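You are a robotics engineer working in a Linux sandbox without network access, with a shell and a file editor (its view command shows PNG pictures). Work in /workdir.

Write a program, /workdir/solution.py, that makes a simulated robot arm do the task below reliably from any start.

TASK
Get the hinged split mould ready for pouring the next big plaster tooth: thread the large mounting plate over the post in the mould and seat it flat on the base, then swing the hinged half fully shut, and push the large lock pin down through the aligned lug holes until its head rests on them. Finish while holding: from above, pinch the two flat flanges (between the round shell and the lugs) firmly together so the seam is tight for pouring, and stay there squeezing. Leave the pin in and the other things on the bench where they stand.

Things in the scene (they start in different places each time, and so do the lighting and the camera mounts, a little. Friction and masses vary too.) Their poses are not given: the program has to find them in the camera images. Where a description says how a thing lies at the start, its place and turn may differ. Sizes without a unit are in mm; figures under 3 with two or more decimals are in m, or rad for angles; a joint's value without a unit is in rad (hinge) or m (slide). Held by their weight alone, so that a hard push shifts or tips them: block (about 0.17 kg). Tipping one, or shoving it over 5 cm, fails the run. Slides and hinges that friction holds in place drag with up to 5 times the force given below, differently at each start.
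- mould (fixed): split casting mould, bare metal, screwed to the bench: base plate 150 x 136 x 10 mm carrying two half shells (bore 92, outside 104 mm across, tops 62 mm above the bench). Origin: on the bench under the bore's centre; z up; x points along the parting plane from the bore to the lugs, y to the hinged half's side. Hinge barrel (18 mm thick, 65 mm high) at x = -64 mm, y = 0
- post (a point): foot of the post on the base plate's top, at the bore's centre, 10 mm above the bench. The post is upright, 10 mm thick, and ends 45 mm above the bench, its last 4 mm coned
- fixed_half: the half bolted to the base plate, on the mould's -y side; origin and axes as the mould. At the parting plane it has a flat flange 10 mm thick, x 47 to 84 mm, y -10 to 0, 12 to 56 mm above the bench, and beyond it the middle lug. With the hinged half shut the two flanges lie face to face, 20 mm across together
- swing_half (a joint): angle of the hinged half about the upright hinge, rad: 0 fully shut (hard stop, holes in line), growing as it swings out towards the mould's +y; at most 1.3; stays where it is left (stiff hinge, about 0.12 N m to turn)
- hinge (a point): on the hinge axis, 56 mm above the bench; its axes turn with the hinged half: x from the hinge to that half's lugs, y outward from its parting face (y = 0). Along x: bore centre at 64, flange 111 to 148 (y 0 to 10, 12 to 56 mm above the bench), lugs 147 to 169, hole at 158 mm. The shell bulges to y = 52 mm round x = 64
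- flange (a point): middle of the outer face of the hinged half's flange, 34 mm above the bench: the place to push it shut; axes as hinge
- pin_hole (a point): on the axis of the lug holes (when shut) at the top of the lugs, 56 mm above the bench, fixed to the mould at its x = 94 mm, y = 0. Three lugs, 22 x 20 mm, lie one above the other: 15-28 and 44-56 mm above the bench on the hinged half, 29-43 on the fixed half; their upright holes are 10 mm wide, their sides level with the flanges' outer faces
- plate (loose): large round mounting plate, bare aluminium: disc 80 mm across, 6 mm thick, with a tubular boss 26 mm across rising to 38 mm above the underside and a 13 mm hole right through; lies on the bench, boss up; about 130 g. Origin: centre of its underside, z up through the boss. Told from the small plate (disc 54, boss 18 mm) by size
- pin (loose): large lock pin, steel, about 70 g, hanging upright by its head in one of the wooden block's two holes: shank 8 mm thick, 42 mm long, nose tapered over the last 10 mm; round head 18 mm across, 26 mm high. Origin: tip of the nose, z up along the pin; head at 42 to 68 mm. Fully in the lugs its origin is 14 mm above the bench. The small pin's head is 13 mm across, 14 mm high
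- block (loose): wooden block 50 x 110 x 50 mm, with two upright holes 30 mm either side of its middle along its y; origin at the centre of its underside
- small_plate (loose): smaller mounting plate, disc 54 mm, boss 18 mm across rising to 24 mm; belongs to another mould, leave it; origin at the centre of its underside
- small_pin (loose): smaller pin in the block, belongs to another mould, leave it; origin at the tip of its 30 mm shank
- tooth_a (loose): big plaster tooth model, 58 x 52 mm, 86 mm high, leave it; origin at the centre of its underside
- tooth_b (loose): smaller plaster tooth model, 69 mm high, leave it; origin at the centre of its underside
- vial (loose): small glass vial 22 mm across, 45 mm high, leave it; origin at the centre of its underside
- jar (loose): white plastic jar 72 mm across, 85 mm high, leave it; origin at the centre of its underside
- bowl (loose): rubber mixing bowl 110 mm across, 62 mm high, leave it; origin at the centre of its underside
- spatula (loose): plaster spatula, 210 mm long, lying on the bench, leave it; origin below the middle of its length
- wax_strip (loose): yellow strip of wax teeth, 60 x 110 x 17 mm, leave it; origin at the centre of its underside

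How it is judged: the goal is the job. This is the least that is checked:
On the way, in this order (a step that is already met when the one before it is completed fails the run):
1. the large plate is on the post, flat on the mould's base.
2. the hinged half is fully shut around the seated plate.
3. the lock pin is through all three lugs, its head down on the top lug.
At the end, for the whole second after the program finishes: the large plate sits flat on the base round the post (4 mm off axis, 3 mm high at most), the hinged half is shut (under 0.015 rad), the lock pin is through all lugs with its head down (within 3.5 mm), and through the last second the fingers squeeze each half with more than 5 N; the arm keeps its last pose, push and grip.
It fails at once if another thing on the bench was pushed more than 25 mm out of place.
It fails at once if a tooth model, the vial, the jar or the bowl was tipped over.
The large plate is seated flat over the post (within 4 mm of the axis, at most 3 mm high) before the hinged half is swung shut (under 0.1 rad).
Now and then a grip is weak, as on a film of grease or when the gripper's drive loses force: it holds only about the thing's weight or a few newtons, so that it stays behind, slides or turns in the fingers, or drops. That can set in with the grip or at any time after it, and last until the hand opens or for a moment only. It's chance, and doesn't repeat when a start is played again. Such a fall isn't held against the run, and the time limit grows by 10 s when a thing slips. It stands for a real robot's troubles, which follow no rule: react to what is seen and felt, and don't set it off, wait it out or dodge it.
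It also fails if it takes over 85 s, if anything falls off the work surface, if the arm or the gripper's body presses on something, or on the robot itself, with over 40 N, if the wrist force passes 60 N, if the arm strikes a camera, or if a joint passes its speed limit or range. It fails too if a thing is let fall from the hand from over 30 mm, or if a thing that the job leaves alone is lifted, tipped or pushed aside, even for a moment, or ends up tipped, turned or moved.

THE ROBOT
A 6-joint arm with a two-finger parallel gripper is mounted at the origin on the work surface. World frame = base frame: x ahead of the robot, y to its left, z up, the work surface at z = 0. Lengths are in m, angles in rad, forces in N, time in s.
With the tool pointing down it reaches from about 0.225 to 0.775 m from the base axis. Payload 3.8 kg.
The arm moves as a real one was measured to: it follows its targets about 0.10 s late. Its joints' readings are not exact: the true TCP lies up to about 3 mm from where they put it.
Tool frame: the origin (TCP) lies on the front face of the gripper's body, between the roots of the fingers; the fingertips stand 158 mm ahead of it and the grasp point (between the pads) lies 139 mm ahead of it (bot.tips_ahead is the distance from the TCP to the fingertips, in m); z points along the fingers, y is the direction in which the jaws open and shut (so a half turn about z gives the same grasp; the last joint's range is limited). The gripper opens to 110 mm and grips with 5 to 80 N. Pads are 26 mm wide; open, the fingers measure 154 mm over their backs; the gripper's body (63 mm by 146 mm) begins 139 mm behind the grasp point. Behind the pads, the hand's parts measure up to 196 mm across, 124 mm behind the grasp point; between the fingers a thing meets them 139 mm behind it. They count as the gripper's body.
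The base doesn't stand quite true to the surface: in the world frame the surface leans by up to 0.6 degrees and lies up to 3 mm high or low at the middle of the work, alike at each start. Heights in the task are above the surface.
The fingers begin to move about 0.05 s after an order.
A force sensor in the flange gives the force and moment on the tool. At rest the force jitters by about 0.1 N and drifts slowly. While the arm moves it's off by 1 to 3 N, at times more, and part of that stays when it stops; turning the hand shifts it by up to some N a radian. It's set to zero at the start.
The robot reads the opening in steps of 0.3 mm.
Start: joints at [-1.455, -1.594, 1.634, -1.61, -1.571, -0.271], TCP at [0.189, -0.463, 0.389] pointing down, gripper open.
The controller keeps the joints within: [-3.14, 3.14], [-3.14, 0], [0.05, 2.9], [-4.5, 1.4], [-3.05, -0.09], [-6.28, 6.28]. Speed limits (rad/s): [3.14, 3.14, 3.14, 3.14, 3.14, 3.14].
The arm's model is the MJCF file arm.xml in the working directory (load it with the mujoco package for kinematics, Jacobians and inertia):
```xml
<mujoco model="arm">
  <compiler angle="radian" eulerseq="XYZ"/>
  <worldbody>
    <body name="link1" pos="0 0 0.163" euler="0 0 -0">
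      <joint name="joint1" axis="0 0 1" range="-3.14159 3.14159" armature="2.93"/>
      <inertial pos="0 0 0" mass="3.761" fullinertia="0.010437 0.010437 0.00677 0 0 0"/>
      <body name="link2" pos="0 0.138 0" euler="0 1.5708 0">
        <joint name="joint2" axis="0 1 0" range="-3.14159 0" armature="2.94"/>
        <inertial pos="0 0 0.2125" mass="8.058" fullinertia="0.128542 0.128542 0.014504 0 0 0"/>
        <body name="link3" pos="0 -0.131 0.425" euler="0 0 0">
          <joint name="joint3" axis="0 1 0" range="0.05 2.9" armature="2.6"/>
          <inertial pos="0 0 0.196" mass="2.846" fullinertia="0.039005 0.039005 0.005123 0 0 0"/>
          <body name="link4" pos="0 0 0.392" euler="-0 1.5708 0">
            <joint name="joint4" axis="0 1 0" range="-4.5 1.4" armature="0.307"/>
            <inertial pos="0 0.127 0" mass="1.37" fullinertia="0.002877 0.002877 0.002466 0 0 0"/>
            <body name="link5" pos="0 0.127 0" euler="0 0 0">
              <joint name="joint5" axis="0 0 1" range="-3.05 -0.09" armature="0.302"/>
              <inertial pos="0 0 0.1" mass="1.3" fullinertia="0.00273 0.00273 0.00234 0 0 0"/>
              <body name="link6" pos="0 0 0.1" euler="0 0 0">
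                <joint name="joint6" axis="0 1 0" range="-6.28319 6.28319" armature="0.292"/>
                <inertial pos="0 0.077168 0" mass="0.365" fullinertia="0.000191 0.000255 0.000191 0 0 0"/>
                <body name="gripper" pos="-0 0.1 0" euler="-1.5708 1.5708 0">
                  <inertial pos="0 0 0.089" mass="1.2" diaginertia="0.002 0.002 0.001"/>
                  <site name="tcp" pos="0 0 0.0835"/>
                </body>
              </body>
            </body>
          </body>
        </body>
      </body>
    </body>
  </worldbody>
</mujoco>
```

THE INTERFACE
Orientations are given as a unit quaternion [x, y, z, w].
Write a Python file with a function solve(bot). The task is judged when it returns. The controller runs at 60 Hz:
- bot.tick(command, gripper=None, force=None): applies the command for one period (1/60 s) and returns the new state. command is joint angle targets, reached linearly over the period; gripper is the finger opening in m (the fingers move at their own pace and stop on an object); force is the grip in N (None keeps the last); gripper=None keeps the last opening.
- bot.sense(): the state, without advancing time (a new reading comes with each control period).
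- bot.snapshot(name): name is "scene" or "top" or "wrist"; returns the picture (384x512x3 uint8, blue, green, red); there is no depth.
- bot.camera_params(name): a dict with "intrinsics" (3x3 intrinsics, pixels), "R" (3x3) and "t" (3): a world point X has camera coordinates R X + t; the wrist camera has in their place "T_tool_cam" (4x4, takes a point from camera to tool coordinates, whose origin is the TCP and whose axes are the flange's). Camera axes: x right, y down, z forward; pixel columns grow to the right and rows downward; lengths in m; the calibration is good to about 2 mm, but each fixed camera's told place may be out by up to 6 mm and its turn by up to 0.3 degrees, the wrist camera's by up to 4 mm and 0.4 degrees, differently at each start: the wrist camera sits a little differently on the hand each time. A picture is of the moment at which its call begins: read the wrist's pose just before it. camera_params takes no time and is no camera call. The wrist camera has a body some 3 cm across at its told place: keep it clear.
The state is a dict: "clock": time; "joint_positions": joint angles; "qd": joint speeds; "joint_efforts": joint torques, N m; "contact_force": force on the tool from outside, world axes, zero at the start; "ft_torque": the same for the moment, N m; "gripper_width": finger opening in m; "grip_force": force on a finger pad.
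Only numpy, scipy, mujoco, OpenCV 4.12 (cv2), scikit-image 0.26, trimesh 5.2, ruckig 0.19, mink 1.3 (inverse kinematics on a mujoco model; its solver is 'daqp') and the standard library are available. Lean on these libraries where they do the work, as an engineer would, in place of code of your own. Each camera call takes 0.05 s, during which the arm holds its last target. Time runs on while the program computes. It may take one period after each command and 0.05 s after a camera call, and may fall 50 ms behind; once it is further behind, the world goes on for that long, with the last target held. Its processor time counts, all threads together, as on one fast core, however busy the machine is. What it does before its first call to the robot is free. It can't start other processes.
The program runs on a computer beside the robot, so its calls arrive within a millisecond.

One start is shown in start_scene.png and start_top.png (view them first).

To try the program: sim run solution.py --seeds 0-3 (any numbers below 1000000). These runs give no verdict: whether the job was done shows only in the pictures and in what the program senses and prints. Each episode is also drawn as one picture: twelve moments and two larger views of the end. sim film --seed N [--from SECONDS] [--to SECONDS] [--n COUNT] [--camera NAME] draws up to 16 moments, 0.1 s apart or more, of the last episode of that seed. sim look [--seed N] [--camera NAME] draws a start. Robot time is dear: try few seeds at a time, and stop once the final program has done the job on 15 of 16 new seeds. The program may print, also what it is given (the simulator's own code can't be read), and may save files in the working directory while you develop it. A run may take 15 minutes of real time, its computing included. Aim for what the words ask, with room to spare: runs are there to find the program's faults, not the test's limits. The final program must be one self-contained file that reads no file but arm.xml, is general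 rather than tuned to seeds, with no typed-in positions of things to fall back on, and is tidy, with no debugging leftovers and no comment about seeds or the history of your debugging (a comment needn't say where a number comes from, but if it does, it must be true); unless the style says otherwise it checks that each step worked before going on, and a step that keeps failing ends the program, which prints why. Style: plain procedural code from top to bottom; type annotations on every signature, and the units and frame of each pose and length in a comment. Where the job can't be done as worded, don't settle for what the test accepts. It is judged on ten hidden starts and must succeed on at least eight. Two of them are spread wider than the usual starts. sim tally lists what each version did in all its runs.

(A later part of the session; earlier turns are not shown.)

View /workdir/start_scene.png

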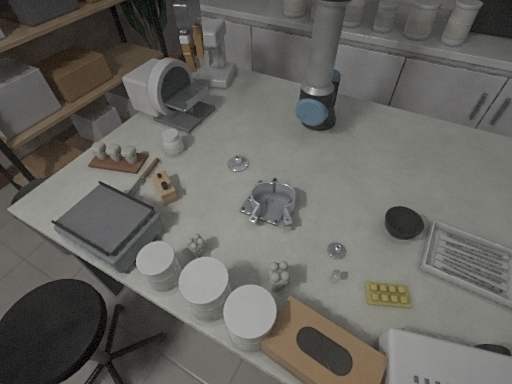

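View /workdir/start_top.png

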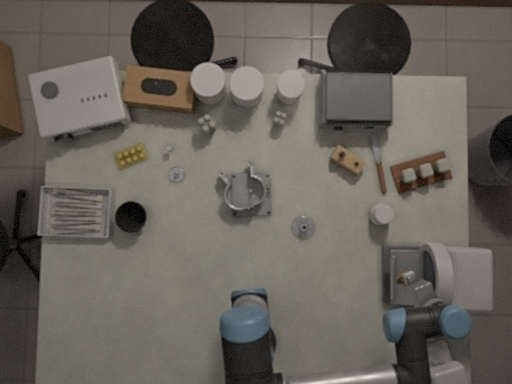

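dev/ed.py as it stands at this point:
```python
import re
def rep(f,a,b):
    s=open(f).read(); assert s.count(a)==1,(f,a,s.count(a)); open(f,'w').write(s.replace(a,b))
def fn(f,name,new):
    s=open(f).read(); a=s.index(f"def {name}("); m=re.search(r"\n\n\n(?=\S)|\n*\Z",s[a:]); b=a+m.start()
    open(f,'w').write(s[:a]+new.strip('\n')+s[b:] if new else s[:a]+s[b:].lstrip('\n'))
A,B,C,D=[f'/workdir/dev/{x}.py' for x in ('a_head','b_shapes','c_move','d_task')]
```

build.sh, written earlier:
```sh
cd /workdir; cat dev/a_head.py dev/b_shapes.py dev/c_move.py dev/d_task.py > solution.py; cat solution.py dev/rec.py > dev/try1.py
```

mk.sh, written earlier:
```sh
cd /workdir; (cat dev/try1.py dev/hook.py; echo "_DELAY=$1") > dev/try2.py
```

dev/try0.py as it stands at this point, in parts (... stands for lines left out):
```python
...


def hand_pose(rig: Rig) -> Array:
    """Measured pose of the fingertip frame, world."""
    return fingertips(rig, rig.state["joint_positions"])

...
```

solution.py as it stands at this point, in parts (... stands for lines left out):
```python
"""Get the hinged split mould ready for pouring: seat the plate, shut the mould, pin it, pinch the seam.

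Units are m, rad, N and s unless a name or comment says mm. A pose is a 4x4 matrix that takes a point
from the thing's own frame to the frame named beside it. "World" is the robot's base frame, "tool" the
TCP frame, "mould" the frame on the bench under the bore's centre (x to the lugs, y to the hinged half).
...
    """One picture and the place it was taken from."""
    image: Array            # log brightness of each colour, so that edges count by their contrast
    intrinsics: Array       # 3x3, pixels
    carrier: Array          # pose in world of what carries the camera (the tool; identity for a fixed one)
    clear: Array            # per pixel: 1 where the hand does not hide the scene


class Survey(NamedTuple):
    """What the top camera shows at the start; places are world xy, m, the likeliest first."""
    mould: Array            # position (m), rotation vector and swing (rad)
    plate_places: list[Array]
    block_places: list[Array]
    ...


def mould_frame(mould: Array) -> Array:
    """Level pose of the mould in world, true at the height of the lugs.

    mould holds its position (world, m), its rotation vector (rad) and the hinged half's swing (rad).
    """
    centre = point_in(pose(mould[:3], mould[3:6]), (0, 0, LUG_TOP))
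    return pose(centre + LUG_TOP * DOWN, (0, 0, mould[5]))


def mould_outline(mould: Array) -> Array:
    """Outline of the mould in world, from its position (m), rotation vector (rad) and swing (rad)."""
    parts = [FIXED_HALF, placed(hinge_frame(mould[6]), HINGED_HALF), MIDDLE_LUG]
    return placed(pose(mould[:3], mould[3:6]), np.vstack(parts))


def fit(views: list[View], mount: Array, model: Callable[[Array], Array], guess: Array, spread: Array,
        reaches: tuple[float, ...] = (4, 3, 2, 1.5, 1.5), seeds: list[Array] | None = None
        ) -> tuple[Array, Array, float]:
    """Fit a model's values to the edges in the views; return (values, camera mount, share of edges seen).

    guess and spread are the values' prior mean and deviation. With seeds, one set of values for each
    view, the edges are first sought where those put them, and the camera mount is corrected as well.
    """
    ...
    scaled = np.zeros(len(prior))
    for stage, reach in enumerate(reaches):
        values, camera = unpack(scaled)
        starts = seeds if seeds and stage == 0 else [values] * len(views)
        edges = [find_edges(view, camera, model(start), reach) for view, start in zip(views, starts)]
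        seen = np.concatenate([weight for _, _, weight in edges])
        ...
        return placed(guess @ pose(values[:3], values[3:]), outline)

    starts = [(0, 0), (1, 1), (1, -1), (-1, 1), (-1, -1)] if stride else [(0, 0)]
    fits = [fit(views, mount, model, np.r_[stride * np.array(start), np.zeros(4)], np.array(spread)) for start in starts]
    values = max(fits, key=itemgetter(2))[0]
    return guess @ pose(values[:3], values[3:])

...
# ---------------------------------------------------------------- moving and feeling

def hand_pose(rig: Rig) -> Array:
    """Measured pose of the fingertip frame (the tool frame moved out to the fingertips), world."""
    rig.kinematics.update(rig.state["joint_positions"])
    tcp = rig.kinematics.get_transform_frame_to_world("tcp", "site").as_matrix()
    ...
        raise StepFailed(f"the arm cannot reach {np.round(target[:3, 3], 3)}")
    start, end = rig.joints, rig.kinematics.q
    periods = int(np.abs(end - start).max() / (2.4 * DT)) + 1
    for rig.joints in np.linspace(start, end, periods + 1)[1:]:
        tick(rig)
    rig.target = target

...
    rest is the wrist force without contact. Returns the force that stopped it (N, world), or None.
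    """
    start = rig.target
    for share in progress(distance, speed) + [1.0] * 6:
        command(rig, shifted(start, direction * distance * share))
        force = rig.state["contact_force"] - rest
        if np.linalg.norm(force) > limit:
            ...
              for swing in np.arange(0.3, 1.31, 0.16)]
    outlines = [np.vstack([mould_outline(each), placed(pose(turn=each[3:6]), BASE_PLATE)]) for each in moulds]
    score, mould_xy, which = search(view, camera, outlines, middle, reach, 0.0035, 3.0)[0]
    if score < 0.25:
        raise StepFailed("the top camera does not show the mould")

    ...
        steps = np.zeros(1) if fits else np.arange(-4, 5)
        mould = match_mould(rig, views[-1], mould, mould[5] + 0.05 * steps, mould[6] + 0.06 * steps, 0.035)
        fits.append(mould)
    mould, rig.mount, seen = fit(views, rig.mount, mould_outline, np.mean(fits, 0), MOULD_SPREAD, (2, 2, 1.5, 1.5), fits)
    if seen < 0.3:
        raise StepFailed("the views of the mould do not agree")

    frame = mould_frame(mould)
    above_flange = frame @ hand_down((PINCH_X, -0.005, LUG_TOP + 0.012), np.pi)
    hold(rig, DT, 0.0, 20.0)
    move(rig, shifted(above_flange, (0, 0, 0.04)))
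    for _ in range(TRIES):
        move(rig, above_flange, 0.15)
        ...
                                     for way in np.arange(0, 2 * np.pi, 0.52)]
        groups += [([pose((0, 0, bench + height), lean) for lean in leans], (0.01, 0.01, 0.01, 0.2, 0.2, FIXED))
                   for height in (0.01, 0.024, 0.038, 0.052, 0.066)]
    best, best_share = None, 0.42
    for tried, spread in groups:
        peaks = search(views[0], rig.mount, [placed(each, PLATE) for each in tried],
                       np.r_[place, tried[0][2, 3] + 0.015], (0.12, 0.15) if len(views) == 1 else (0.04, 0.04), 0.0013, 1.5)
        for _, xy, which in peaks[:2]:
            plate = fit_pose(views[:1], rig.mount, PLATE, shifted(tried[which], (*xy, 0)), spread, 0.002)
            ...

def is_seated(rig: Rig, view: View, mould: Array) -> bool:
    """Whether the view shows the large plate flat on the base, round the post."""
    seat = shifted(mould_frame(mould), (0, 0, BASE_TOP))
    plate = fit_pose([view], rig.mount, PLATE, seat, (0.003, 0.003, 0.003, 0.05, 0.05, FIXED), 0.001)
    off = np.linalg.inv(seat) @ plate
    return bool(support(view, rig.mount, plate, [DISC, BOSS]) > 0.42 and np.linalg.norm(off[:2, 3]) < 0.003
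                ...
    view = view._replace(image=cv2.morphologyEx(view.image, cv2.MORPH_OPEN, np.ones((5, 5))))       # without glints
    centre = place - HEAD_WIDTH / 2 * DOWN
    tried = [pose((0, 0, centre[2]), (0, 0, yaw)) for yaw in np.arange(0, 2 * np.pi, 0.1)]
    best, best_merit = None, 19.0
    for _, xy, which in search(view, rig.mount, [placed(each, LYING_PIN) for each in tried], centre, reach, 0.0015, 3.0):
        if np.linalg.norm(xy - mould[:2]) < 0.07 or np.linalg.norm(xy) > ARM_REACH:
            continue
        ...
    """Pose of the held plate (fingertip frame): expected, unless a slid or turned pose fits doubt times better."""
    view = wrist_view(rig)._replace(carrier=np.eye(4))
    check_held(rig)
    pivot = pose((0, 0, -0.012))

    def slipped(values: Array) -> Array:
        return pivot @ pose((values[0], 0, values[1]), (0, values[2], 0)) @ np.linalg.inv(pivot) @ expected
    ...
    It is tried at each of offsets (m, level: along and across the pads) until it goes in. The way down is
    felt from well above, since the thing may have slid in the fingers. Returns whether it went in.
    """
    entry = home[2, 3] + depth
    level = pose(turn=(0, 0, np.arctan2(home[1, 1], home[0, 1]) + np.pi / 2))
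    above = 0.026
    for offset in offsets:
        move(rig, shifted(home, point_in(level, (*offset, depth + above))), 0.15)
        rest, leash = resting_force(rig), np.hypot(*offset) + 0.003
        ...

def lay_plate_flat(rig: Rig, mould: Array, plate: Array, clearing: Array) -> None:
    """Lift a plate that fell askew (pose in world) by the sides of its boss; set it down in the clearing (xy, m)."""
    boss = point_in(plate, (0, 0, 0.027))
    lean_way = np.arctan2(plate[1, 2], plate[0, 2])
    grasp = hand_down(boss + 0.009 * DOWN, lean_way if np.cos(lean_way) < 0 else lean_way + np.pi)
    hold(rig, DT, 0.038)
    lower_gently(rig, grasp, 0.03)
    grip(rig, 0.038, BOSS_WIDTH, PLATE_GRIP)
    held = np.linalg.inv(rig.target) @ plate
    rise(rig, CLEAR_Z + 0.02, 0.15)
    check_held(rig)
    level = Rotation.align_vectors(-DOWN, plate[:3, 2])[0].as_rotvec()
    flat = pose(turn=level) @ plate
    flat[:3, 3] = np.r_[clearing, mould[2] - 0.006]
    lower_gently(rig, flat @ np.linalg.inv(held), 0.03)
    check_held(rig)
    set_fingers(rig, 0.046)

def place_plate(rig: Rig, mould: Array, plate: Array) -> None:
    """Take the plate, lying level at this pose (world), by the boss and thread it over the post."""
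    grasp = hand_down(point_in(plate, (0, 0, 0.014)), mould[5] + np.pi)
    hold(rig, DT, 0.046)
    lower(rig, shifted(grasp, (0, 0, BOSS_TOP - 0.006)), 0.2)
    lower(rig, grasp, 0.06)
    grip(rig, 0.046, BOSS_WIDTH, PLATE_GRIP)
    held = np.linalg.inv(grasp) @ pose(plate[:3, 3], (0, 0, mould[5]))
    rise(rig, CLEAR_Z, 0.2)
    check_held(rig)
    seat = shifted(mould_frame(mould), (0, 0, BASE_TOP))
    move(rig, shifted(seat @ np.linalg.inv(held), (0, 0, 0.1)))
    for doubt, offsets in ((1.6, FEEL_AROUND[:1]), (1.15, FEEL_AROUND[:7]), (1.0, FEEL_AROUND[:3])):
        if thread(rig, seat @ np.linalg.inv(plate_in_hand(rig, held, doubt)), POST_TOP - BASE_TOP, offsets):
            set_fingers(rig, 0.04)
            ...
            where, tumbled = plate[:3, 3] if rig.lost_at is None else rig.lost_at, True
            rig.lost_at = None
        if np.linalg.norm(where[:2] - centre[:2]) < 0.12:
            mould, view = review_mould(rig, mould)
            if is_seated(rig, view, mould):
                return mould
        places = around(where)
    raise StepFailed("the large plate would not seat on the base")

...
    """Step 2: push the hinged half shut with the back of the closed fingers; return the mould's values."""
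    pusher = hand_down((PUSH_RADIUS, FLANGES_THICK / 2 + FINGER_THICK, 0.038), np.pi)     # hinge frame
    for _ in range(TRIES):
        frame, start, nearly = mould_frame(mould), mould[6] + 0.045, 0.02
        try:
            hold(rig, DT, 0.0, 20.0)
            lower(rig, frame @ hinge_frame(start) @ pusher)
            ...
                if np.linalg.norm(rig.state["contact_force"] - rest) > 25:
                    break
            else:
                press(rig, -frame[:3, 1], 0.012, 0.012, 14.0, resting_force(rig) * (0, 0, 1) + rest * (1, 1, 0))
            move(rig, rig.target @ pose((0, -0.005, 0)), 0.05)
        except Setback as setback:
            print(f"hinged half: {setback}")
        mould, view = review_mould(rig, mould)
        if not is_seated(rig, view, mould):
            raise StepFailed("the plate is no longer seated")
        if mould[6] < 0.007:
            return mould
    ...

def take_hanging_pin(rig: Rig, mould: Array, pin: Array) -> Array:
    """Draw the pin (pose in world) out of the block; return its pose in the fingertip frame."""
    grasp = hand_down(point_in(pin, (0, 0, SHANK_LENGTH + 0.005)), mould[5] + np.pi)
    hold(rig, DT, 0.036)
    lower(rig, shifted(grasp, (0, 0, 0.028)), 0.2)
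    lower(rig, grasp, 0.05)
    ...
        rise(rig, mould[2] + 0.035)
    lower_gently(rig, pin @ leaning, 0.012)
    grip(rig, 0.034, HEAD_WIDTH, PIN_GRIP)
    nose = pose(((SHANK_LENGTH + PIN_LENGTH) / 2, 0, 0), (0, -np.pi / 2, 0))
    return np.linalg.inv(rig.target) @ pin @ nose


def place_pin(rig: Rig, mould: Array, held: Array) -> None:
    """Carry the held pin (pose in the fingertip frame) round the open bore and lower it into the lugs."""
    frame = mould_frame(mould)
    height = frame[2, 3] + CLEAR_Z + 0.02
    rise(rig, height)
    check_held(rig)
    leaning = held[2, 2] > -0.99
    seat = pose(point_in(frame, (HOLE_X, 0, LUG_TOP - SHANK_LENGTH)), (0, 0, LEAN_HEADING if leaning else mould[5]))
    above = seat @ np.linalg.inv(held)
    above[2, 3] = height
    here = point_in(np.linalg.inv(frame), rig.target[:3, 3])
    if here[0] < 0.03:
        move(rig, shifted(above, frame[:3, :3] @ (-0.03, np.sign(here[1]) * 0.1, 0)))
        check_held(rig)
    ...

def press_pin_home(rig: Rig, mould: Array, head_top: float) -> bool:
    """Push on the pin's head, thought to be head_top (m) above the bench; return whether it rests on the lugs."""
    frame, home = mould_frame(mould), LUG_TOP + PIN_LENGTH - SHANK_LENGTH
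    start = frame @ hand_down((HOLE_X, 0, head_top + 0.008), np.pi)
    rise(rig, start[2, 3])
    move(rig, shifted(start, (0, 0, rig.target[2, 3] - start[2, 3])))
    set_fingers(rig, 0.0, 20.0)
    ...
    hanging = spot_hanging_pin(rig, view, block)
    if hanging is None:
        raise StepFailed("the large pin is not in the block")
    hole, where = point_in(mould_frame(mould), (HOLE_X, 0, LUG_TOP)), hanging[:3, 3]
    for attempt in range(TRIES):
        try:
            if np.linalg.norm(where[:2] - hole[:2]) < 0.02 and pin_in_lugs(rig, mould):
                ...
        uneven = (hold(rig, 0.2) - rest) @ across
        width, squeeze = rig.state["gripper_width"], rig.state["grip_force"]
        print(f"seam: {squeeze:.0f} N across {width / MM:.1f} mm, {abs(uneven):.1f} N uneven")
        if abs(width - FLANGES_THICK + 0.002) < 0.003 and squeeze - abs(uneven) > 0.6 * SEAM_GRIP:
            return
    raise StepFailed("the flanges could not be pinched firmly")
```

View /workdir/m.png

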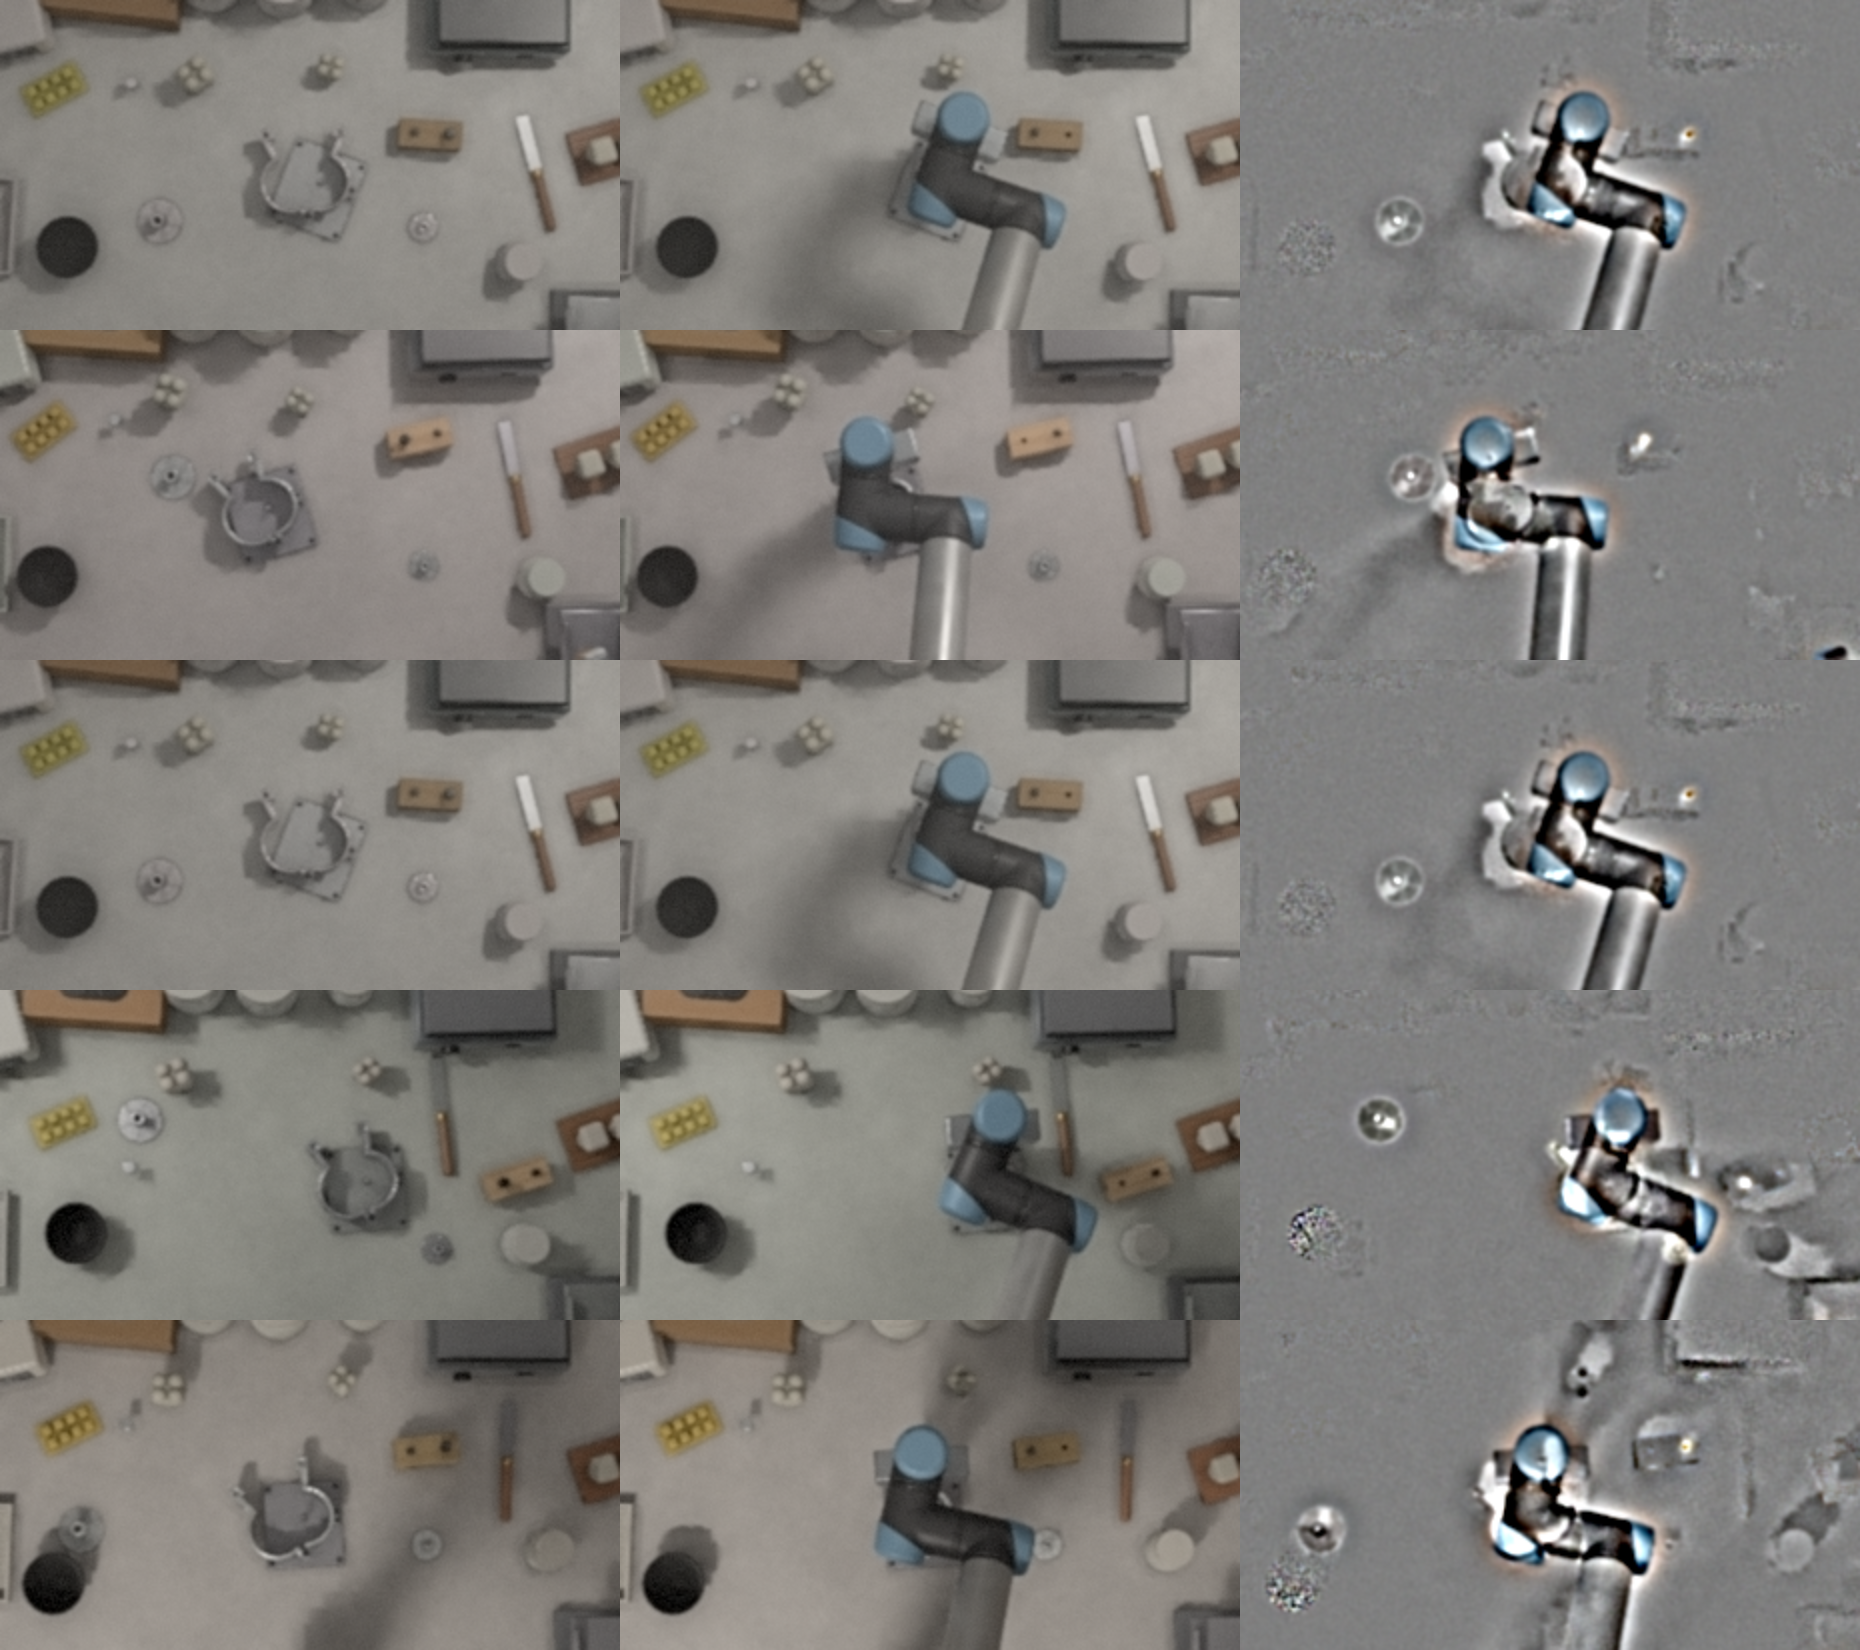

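```bash
cd /workdir; cat > dev/e10.py <<'E'
from ed import *
s=open(A).read(); a=s.index("Units are m"); b=s.index('"""\nfrom data')
open(A,'w').write(s[:a]+'''Units are m, rad, N and s unless a comment says mm. A pose is a 4x4 matrix that takes a point from the
thing's own frame to the frame named beside it. The frames:
  world      the robot's base frame
  fingertip  the tool frame, moved out along its z to the fingertips
  mould      on the bench under the bore's centre: x to the lugs, y to the hinged half, z up
  hinge      on the bench under the hinge, turning with the hinged half: x to its lugs, z up
  plate, block, pin   at the middle of the underside (the pin: tip of the nose), z up through the thing
"The mould's values" are seven numbers: its position (world, m), rotation vector (rad) and swing (rad).

Things are found by matching their outlines to edges in the pictures: roughly in the top camera's, then
closely in the wrist camera's. Every approach is stopped by the wrist force.
'''+s[b:])
rep(A,'''    """Level pose of the mould in world, true at the height of the lugs.

    mould holds its position (world, m), its rotation vector (rad) and the hinged half's swing (rad).
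    """''','''    """Level pose of the mould in world from its values, true at the height of the lugs."""''')
rep(A,"(the tool; identity for a fixed one)","(fingertip frame; identity if fixed)")
rep(A,"    mould: Array            # position (m), rotation vector and swing (rad)","    mould: Array            # the mould's values")
rep(B,"from its position (m), rotation vector (rad) and swing (rad).","from its values.")
rep(B,'''    fits = [fit(views, mount, model, np.r_[stride * np.array(start), np.zeros(4)], np.array(spread)) for start in starts]
''','''    fits = [fit(views, mount, model, stride * np.r_[start, np.zeros(4)], np.array(spread)) for start in starts]
''')
s=open(B).read().replace("seeds: list","firsts: list").replace("With seeds,","With firsts,").replace("if seeds","if firsts").replace("starts = seeds","starts = firsts"); assert 'seed' not in s; open(B,'w').write(s)
rep(C,'''    for rig.joints in np.linspace(start, end, periods + 1)[1:]:
        tick(rig)''','''    for joints in np.linspace(start, end, periods + 1)[1:]:
        rig.joints = joints
        tick(rig)''')
rep(C,"Measured pose of the fingertip frame (the tool frame moved out to the fingertips), world.","Measured pose of the fingertip frame, world.")
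rep(C,"    for share in progress(distance, speed) + [1.0] * 6:\n","    for share in progress(distance, speed) + [1.0] * 6:         # and on, while the lagging arm catches up\n")
rep(D,'''    mould, rig.mount, seen = fit(views, rig.mount, mould_outline, np.mean(fits, 0), MOULD_SPREAD, (2, 2, 1.5, 1.5), fits)
''','''    mould, rig.mount, seen = fit(views, rig.mount, mould_outline, np.mean(fits, 0), MOULD_SPREAD,
                                 reaches=(2, 2, 1.5, 1.5), firsts=fits)
''')
rep(D,'''    best, best_share = None, 0.42
''','''    reach = (0.12, 0.15) if len(views) == 1 else (0.04, 0.04)
    best, best_share = None, 0.42
''')
rep(D,"(0.12, 0.15) if len(views) == 1 else (0.04, 0.04), 0.0013","reach, 0.0013")
rep(D,'''    best, best_merit = None, 19.0
    for _, xy, which in search(view, rig.mount, [placed(each, LYING_PIN) for each in tried], centre, reach, 0.0015, 3.0):''','''    outlines = [placed(each, LYING_PIN) for each in tried]
    best, best_merit = None, 19.0
    for _, xy, which in search(view, rig.mount, outlines, centre, reach, 0.0015, 3.0):''')
rep(D,"if score < 0.25:","if score < 0.2:")
rep(D,"np.linalg.inv(held), 0.03)","np.linalg.inv(held), 0.04)")
rep(D,'''        mould, view = review_mould(rig, mould)
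        if not is_seated(rig, view, mould):
            raise StepFailed("the plate is no longer seated")
        if mould[6] < 0.007:''','''        mould, _ = review_mould(rig, mould)
        if mould[6] < 0.008:''')
rep(D,'''                press(rig, -frame[:3, 1], 0.012, 0.012, 14.0, resting_force(rig) * (0, 0, 1) + rest * (1, 1, 0))''','''                press(rig, -frame[:3, 1], 0.012, 0.012, 14.0, rest)         # on to the hard stop''')
rep(D,"frame, start, nearly = mould_frame(mould), mould[6] + 0.045, 0.02\n","frame = mould_frame(mould)\n        start, nearly = mould[6] + 0.045, 0.02          # rad: just behind the flange, and all but shut\n")
rep(D,"    held = np.linalg.inv(rig.target) @ plate\n","    held = np.linalg.inv(rig.target) @ plate                            # pose of the plate, fingertip frame\n")
rep(D,"    flat = pose(turn=level) @ plate\n","    flat = pose(turn=level) @ plate                                     # its pose when set down, world\n")
rep(D,"    boss = point_in(plate, (0, 0, 0.027))\n","    boss = point_in(plate, (0, 0, 0.027))                               # world, m\n")
rep(D,"    grasp = hand_down(point_in(plate, (0, 0, 0.014)), mould[5] + np.pi)\n","    grasp = hand_down(point_in(plate, (0, 0, 0.014)), mould[5] + np.pi)     # fingertip pose, world\n")
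rep(D,"    held = np.linalg.inv(grasp) @ pose(plate[:3, 3], (0, 0, mould[5]))\n","    held = np.linalg.inv(grasp) @ pose(plate[:3, 3], (0, 0, mould[5]))      # pose of the plate, fingertip frame\n")
rep(D,"    seat = shifted(mould_frame(mould), (0, 0, BASE_TOP))\n    move","    seat = shifted(mould_frame(mould), (0, 0, BASE_TOP))                    # its pose when seated, world\n    move")
rep(D,"    for doubt, offsets in","    # Each miss makes it likelier that the plate has shifted in the fingers.\n    for doubt, offsets in")
rep(D,"0.005)), mould[5] + np.pi)\n","0.005)), mould[5] + np.pi)        # fingertip pose, world\n")
rep(D,"    entry = home[2, 3] + depth\n","    entry = home[2, 3] + depth          # m, world: fingertip height at which the thing meets the opening\n")
rep(D,"    above = 0.026\n","    above = 0.026                       # m over the entry\n")
rep(D,"    leaning = held[2, 2] > -0.99\n","    # The pin's pose when home, and the fingertip pose at carrying height above that, both in world.\n    leaning = held[2, 2] > -0.99\n")
rep(D,"rig.target[:3, 3])\n    if here","rig.target[:3, 3])        # mould frame, m\n    if here")
rep(D,"    frame, home = mould_frame(mould), LUG_TOP + PIN_LENGTH - SHANK_LENGTH\n    start = frame @ hand_down((HOLE_X, 0, head_top + 0.008), np.pi)\n","    frame = mould_frame(mould)\n    home = LUG_TOP + PIN_LENGTH - SHANK_LENGTH                          # m above the bench: the head's top when down\n    start = frame @ hand_down((HOLE_X, 0, head_top + 0.008), np.pi)     # fingertip pose, world\n")
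rep(D,"    hole, where = point_in(mould_frame(mould), (HOLE_X, 0, LUG_TOP)), hanging[:3, 3]\n","    hole = point_in(mould_frame(mould), (HOLE_X, 0, LUG_TOP))       # world, m\n    where = hanging[:3, 3]                                          # the pin's last known place, world, m\n")
rep(D,"        if abs(width - FLANGES_THICK + 0.002) < 0.003 and","        if -0.005 < width - FLANGES_THICK < 0.001 and")
rep(D,"    above_flange = frame @ hand_down((PINCH_X, -0.005, LUG_TOP + 0.012), np.pi)\n","    above_flange = frame @ hand_down((PINCH_X, -0.005, LUG_TOP + 0.012), np.pi)     # fingertip pose, world\n")
rep(D,"    pivot = pose((0, 0, -0.012))\n","    pivot = pose((0, 0, -0.012))        # middle of the gripped length, fingertip frame, m\n")
rep(D,"(0, -np.pi / 2, 0))\n    return","(0, -np.pi / 2, 0))       # pin frame, in the lying pin's\n    return")
E
(cd dev; python e10.py); sh dev/build.sh; awk 'length>120{print FILENAME": "FNR": "length}' solution.py; grep -n -i seed solution.py; python - <<'E'
import ast,re
src=open('/workdir/solution.py').read(); t=ast.parse(src)
for n in ast.walk(t):
    if isinstance(n,ast.FunctionDef) and (n.returns is None or any(a.annotation is None for a in n.args.args)): print('unannotated',n.name)
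names=[n.name for n in t.body if isinstance(n,(ast.FunctionDef,ast.ClassDef))]+[x.id for n in t.body if isinstance(n,ast.Assign) for x in n.targets]
print('unused',[n for n in names if len(re.findall(r'\b'+n+r'\b',src))<2])
E
sed -n 1,125p solution.py; sh dev/mk.sh "{30.0:(1.5,2.1)}"; time sim run dev/try2.py --seeds 9,16,17
```

```text
unused []
"""Get the hinged split mould ready for pouring: seat the plate, shut the mould, pin it, pinch the seam.

Units are m, rad, N and s unless a comment says mm. A pose is a 4x4 matrix that takes a point from the
thing's own frame to the frame named beside it. The frames:
  world      the robot's base frame
  fingertip  the tool frame, moved out along its z to the fingertips
  mould      on the bench under the bore's centre: x to the lugs, y to the hinged half, z up
  hinge      on the bench under the hinge, turning with the hinged half: x to its lugs, z up
  plate, block, pin   at the middle of the underside (the pin: tip of the nose), z up through the thing
"The mould's values" are seven numbers: its position (world, m), rotation vector (rad) and swing (rad).

Things are found by matching their outlines to edges in the pictures: roughly in the top camera's, then
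closely in the wrist camera's. Every approach is stopped by the wrist force.
"""
from dataclasses import dataclass
from operator import itemgetter
from typing import Any, Callable, NamedTuple

import cv2
import mink
import mujoco
import numpy as np
import ruckig
from scipy.ndimage import maximum_filter
from scipy.spatial.transform import Rotation

Array = np.ndarray
MM = 1e-3
DT = 1 / 60                 # s, control period
TRIES = 4                   # attempts at a step before the program gives up
FIXED = 1e-4                # m or rad: the spread of a value that a fit is to leave alone
DOWN = np.array([0.0, 0.0, -1.0])

# The mould, mould frame, m.
HINGE_X = -0.064
HOLE_X = 0.094
PINCH_X = 0.068             # middle of the pads on the flanges, clear of the shell
BASE_TOP = 0.010
POST_TOP = 0.045
LUG_TOP = 0.056
RIM_TOP = 0.062
FLANGES_THICK = 0.020       # both flanges, face to face
PUSH_RADIUS = 0.135         # from the hinge to where the fingers push the hinged half

# How far a fit may move the mould's position (m), rotation vector (rad) and swing (rad).
MOULD_SPREAD = np.array([0.01, 0.01, 0.004, 0.004, 0.004, 0.1, 0.1])

# The loose things, each in its own frame, m.
BOSS_WIDTH = 0.026
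BOSS_TOP = 0.038
BLOCK_TOP = 0.050
BLOCK_HOLE_Y = 0.030
HEAD_WIDTH = 0.018
SHANK_LENGTH = 0.042
PIN_LENGTH = 0.068

# The hand.
ARM_REACH = 0.785           # m from the base's axis, pointing down near the bench
FULL_OPEN = 0.110           # m between the pads
FINGER_THICK = 0.0105       # m from a pad to its finger's back, near the tip
TIP_STIFFNESS = 4000.0      # N/m, of the shut fingers pressed on something end-on
PLATE_GRIP = 40.0           # N
PIN_GRIP = 30.0             # N
SEAM_GRIP = 40.0            # N
# Where to try threading, m along and across the pads; most are along them, the way a held thing can turn.
FEEL_AROUND = [(x * MM, y * MM) for x, y in ((0, 0), (3.5, 0), (-3.5, 0), (2, 3), (-2, -3), (2, -3), (-2, 3),
                                             (7, 0), (-7, 0), (10.5, 0), (-10.5, 0))]
PICK_LEAN = 0.65            # rad from upright at which the hand grips a lying pin
LEAN_HEADING = -2.2         # rad, world: the way the hand leans when it stands that pin up
CLEAR_Z = 0.125             # m, world: fingertip height that clears everything in the work area
VIEW_DISTANCE = 0.275       # m from the wrist camera down to the thing it measures


class StepFailed(Exception):
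    """A step cannot be done; the message says why."""


class Setback(Exception):
    """An attempt went wrong in a way that another attempt may mend."""


class View(NamedTuple):
    """One picture and the place it was taken from."""
    image: Array            # log brightness of each colour, so that edges count by their contrast
    intrinsics: Array       # 3x3, pixels
    carrier: Array          # pose in world of what carries the camera (fingertip frame; identity if fixed)
    clear: Array            # per pixel: 1 where the hand does not hide the scene


class Survey(NamedTuple):
    """What the top camera shows at the start; places are world xy, m, the likeliest first."""
    mould: Array            # the mould's values
    plate_places: list[Array]
    block_places: list[Array]
    clearing: Array         # middle of the widest empty patch of bench


@dataclass
class Rig:
    """The robot and what the program has learnt about it."""
    bot: Any
    kinematics: mink.Configuration
    joints: Array           # rad, last commanded
    target: Array           # last commanded pose of the fingertip frame, world
    mount: Array            # pose of the wrist camera, fingertip frame
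    state: dict             # the latest readings
    held_width: float = 0.0     # m between the pads when the thing now held was gripped; 0 if none is
    lost_at: Array | None = None    # where the fingertips were when that thing left them, world, m


# ---------------------------------------------------------------- poses

def pose(position: Array | tuple = (0, 0, 0), turn: Array | tuple = (0, 0, 0)) -> Array:
    """Pose from a position (m) and a rotation vector (rad)."""
    matrix = np.eye(4)
    matrix[:3, :3] = cv2.Rodrigues(np.asarray(turn, float))[0]
    matrix[:3, 3] = position
    return matrix


def hand_down(position: Array | tuple, yaw: float) -> Array:
    """Fingertip pose at position (m), pointing down, its x axis at yaw (rad); same frame as position."""
    return pose(position, (0, 0, yaw)) @ pose(turn=(np.pi, 0, 0))


seed 9: ran (50.98 s, 2.98 s of it while the program computed)
  peaks (forces smoothed over 0.04 s; joint_speed as a share of its limit): {'wrist_N': 30.79, 'joint_speed': 0.62}
  printed:
    plate seated at 21.8 s
    mould shut (-0.000 rad) at 28.5 s
    DROP planned 30.0 2.06 34.96
    pin: it slipped out of the fingers
    stopped: the large pin is nowhere to be seen
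    data/run_223534479
seed 16: ran (50.01 s, 3.36 s of it while the program computed)
  peaks (forces smoothed over 0.04 s; joint_speed as a share of its limit): {'wrist_N': 25.7, 'joint_speed': 0.6}
  printed:
    plate seated at 21.8 s
    mould shut (-0.001 rad) at 28.4 s
    DROP planned 30.0 1.95 34.69
    pin: it slipped out of the fingers
    stopped: the large pin is nowhere to be seen
    data/run_223530756
seed 17: ran (69.38 s, 1.8 s of it while the program computed)
  peaks (forces smoothed over 0.04 s; joint_speed as a share of its limit): {'wrist_N': 25.63, 'joint_speed': 0.62}
  printed:
    plate seated at 22.0 s
    mould shut (-0.001 rad) at 28.0 s
    DROP planned 30.0 2.09 34.61
    pin: it slipped out of the fingers
    pin home at 64.7 s
    seam: 40 N across 17.8 mm, 1.0 N uneven
    holding the seam at 67.9 s
    data/run_223574724
seed 9 drawn, picture: /workdir/pics/film_28_9.png
seed 16 drawn, picture: /workdir/pics/film_28_16.png
seed 17 drawn, picture: /workdir/pics/film_28_17.png
3 run

real	2m35.051s
user	0m0.049s
sys	0m0.008s
```

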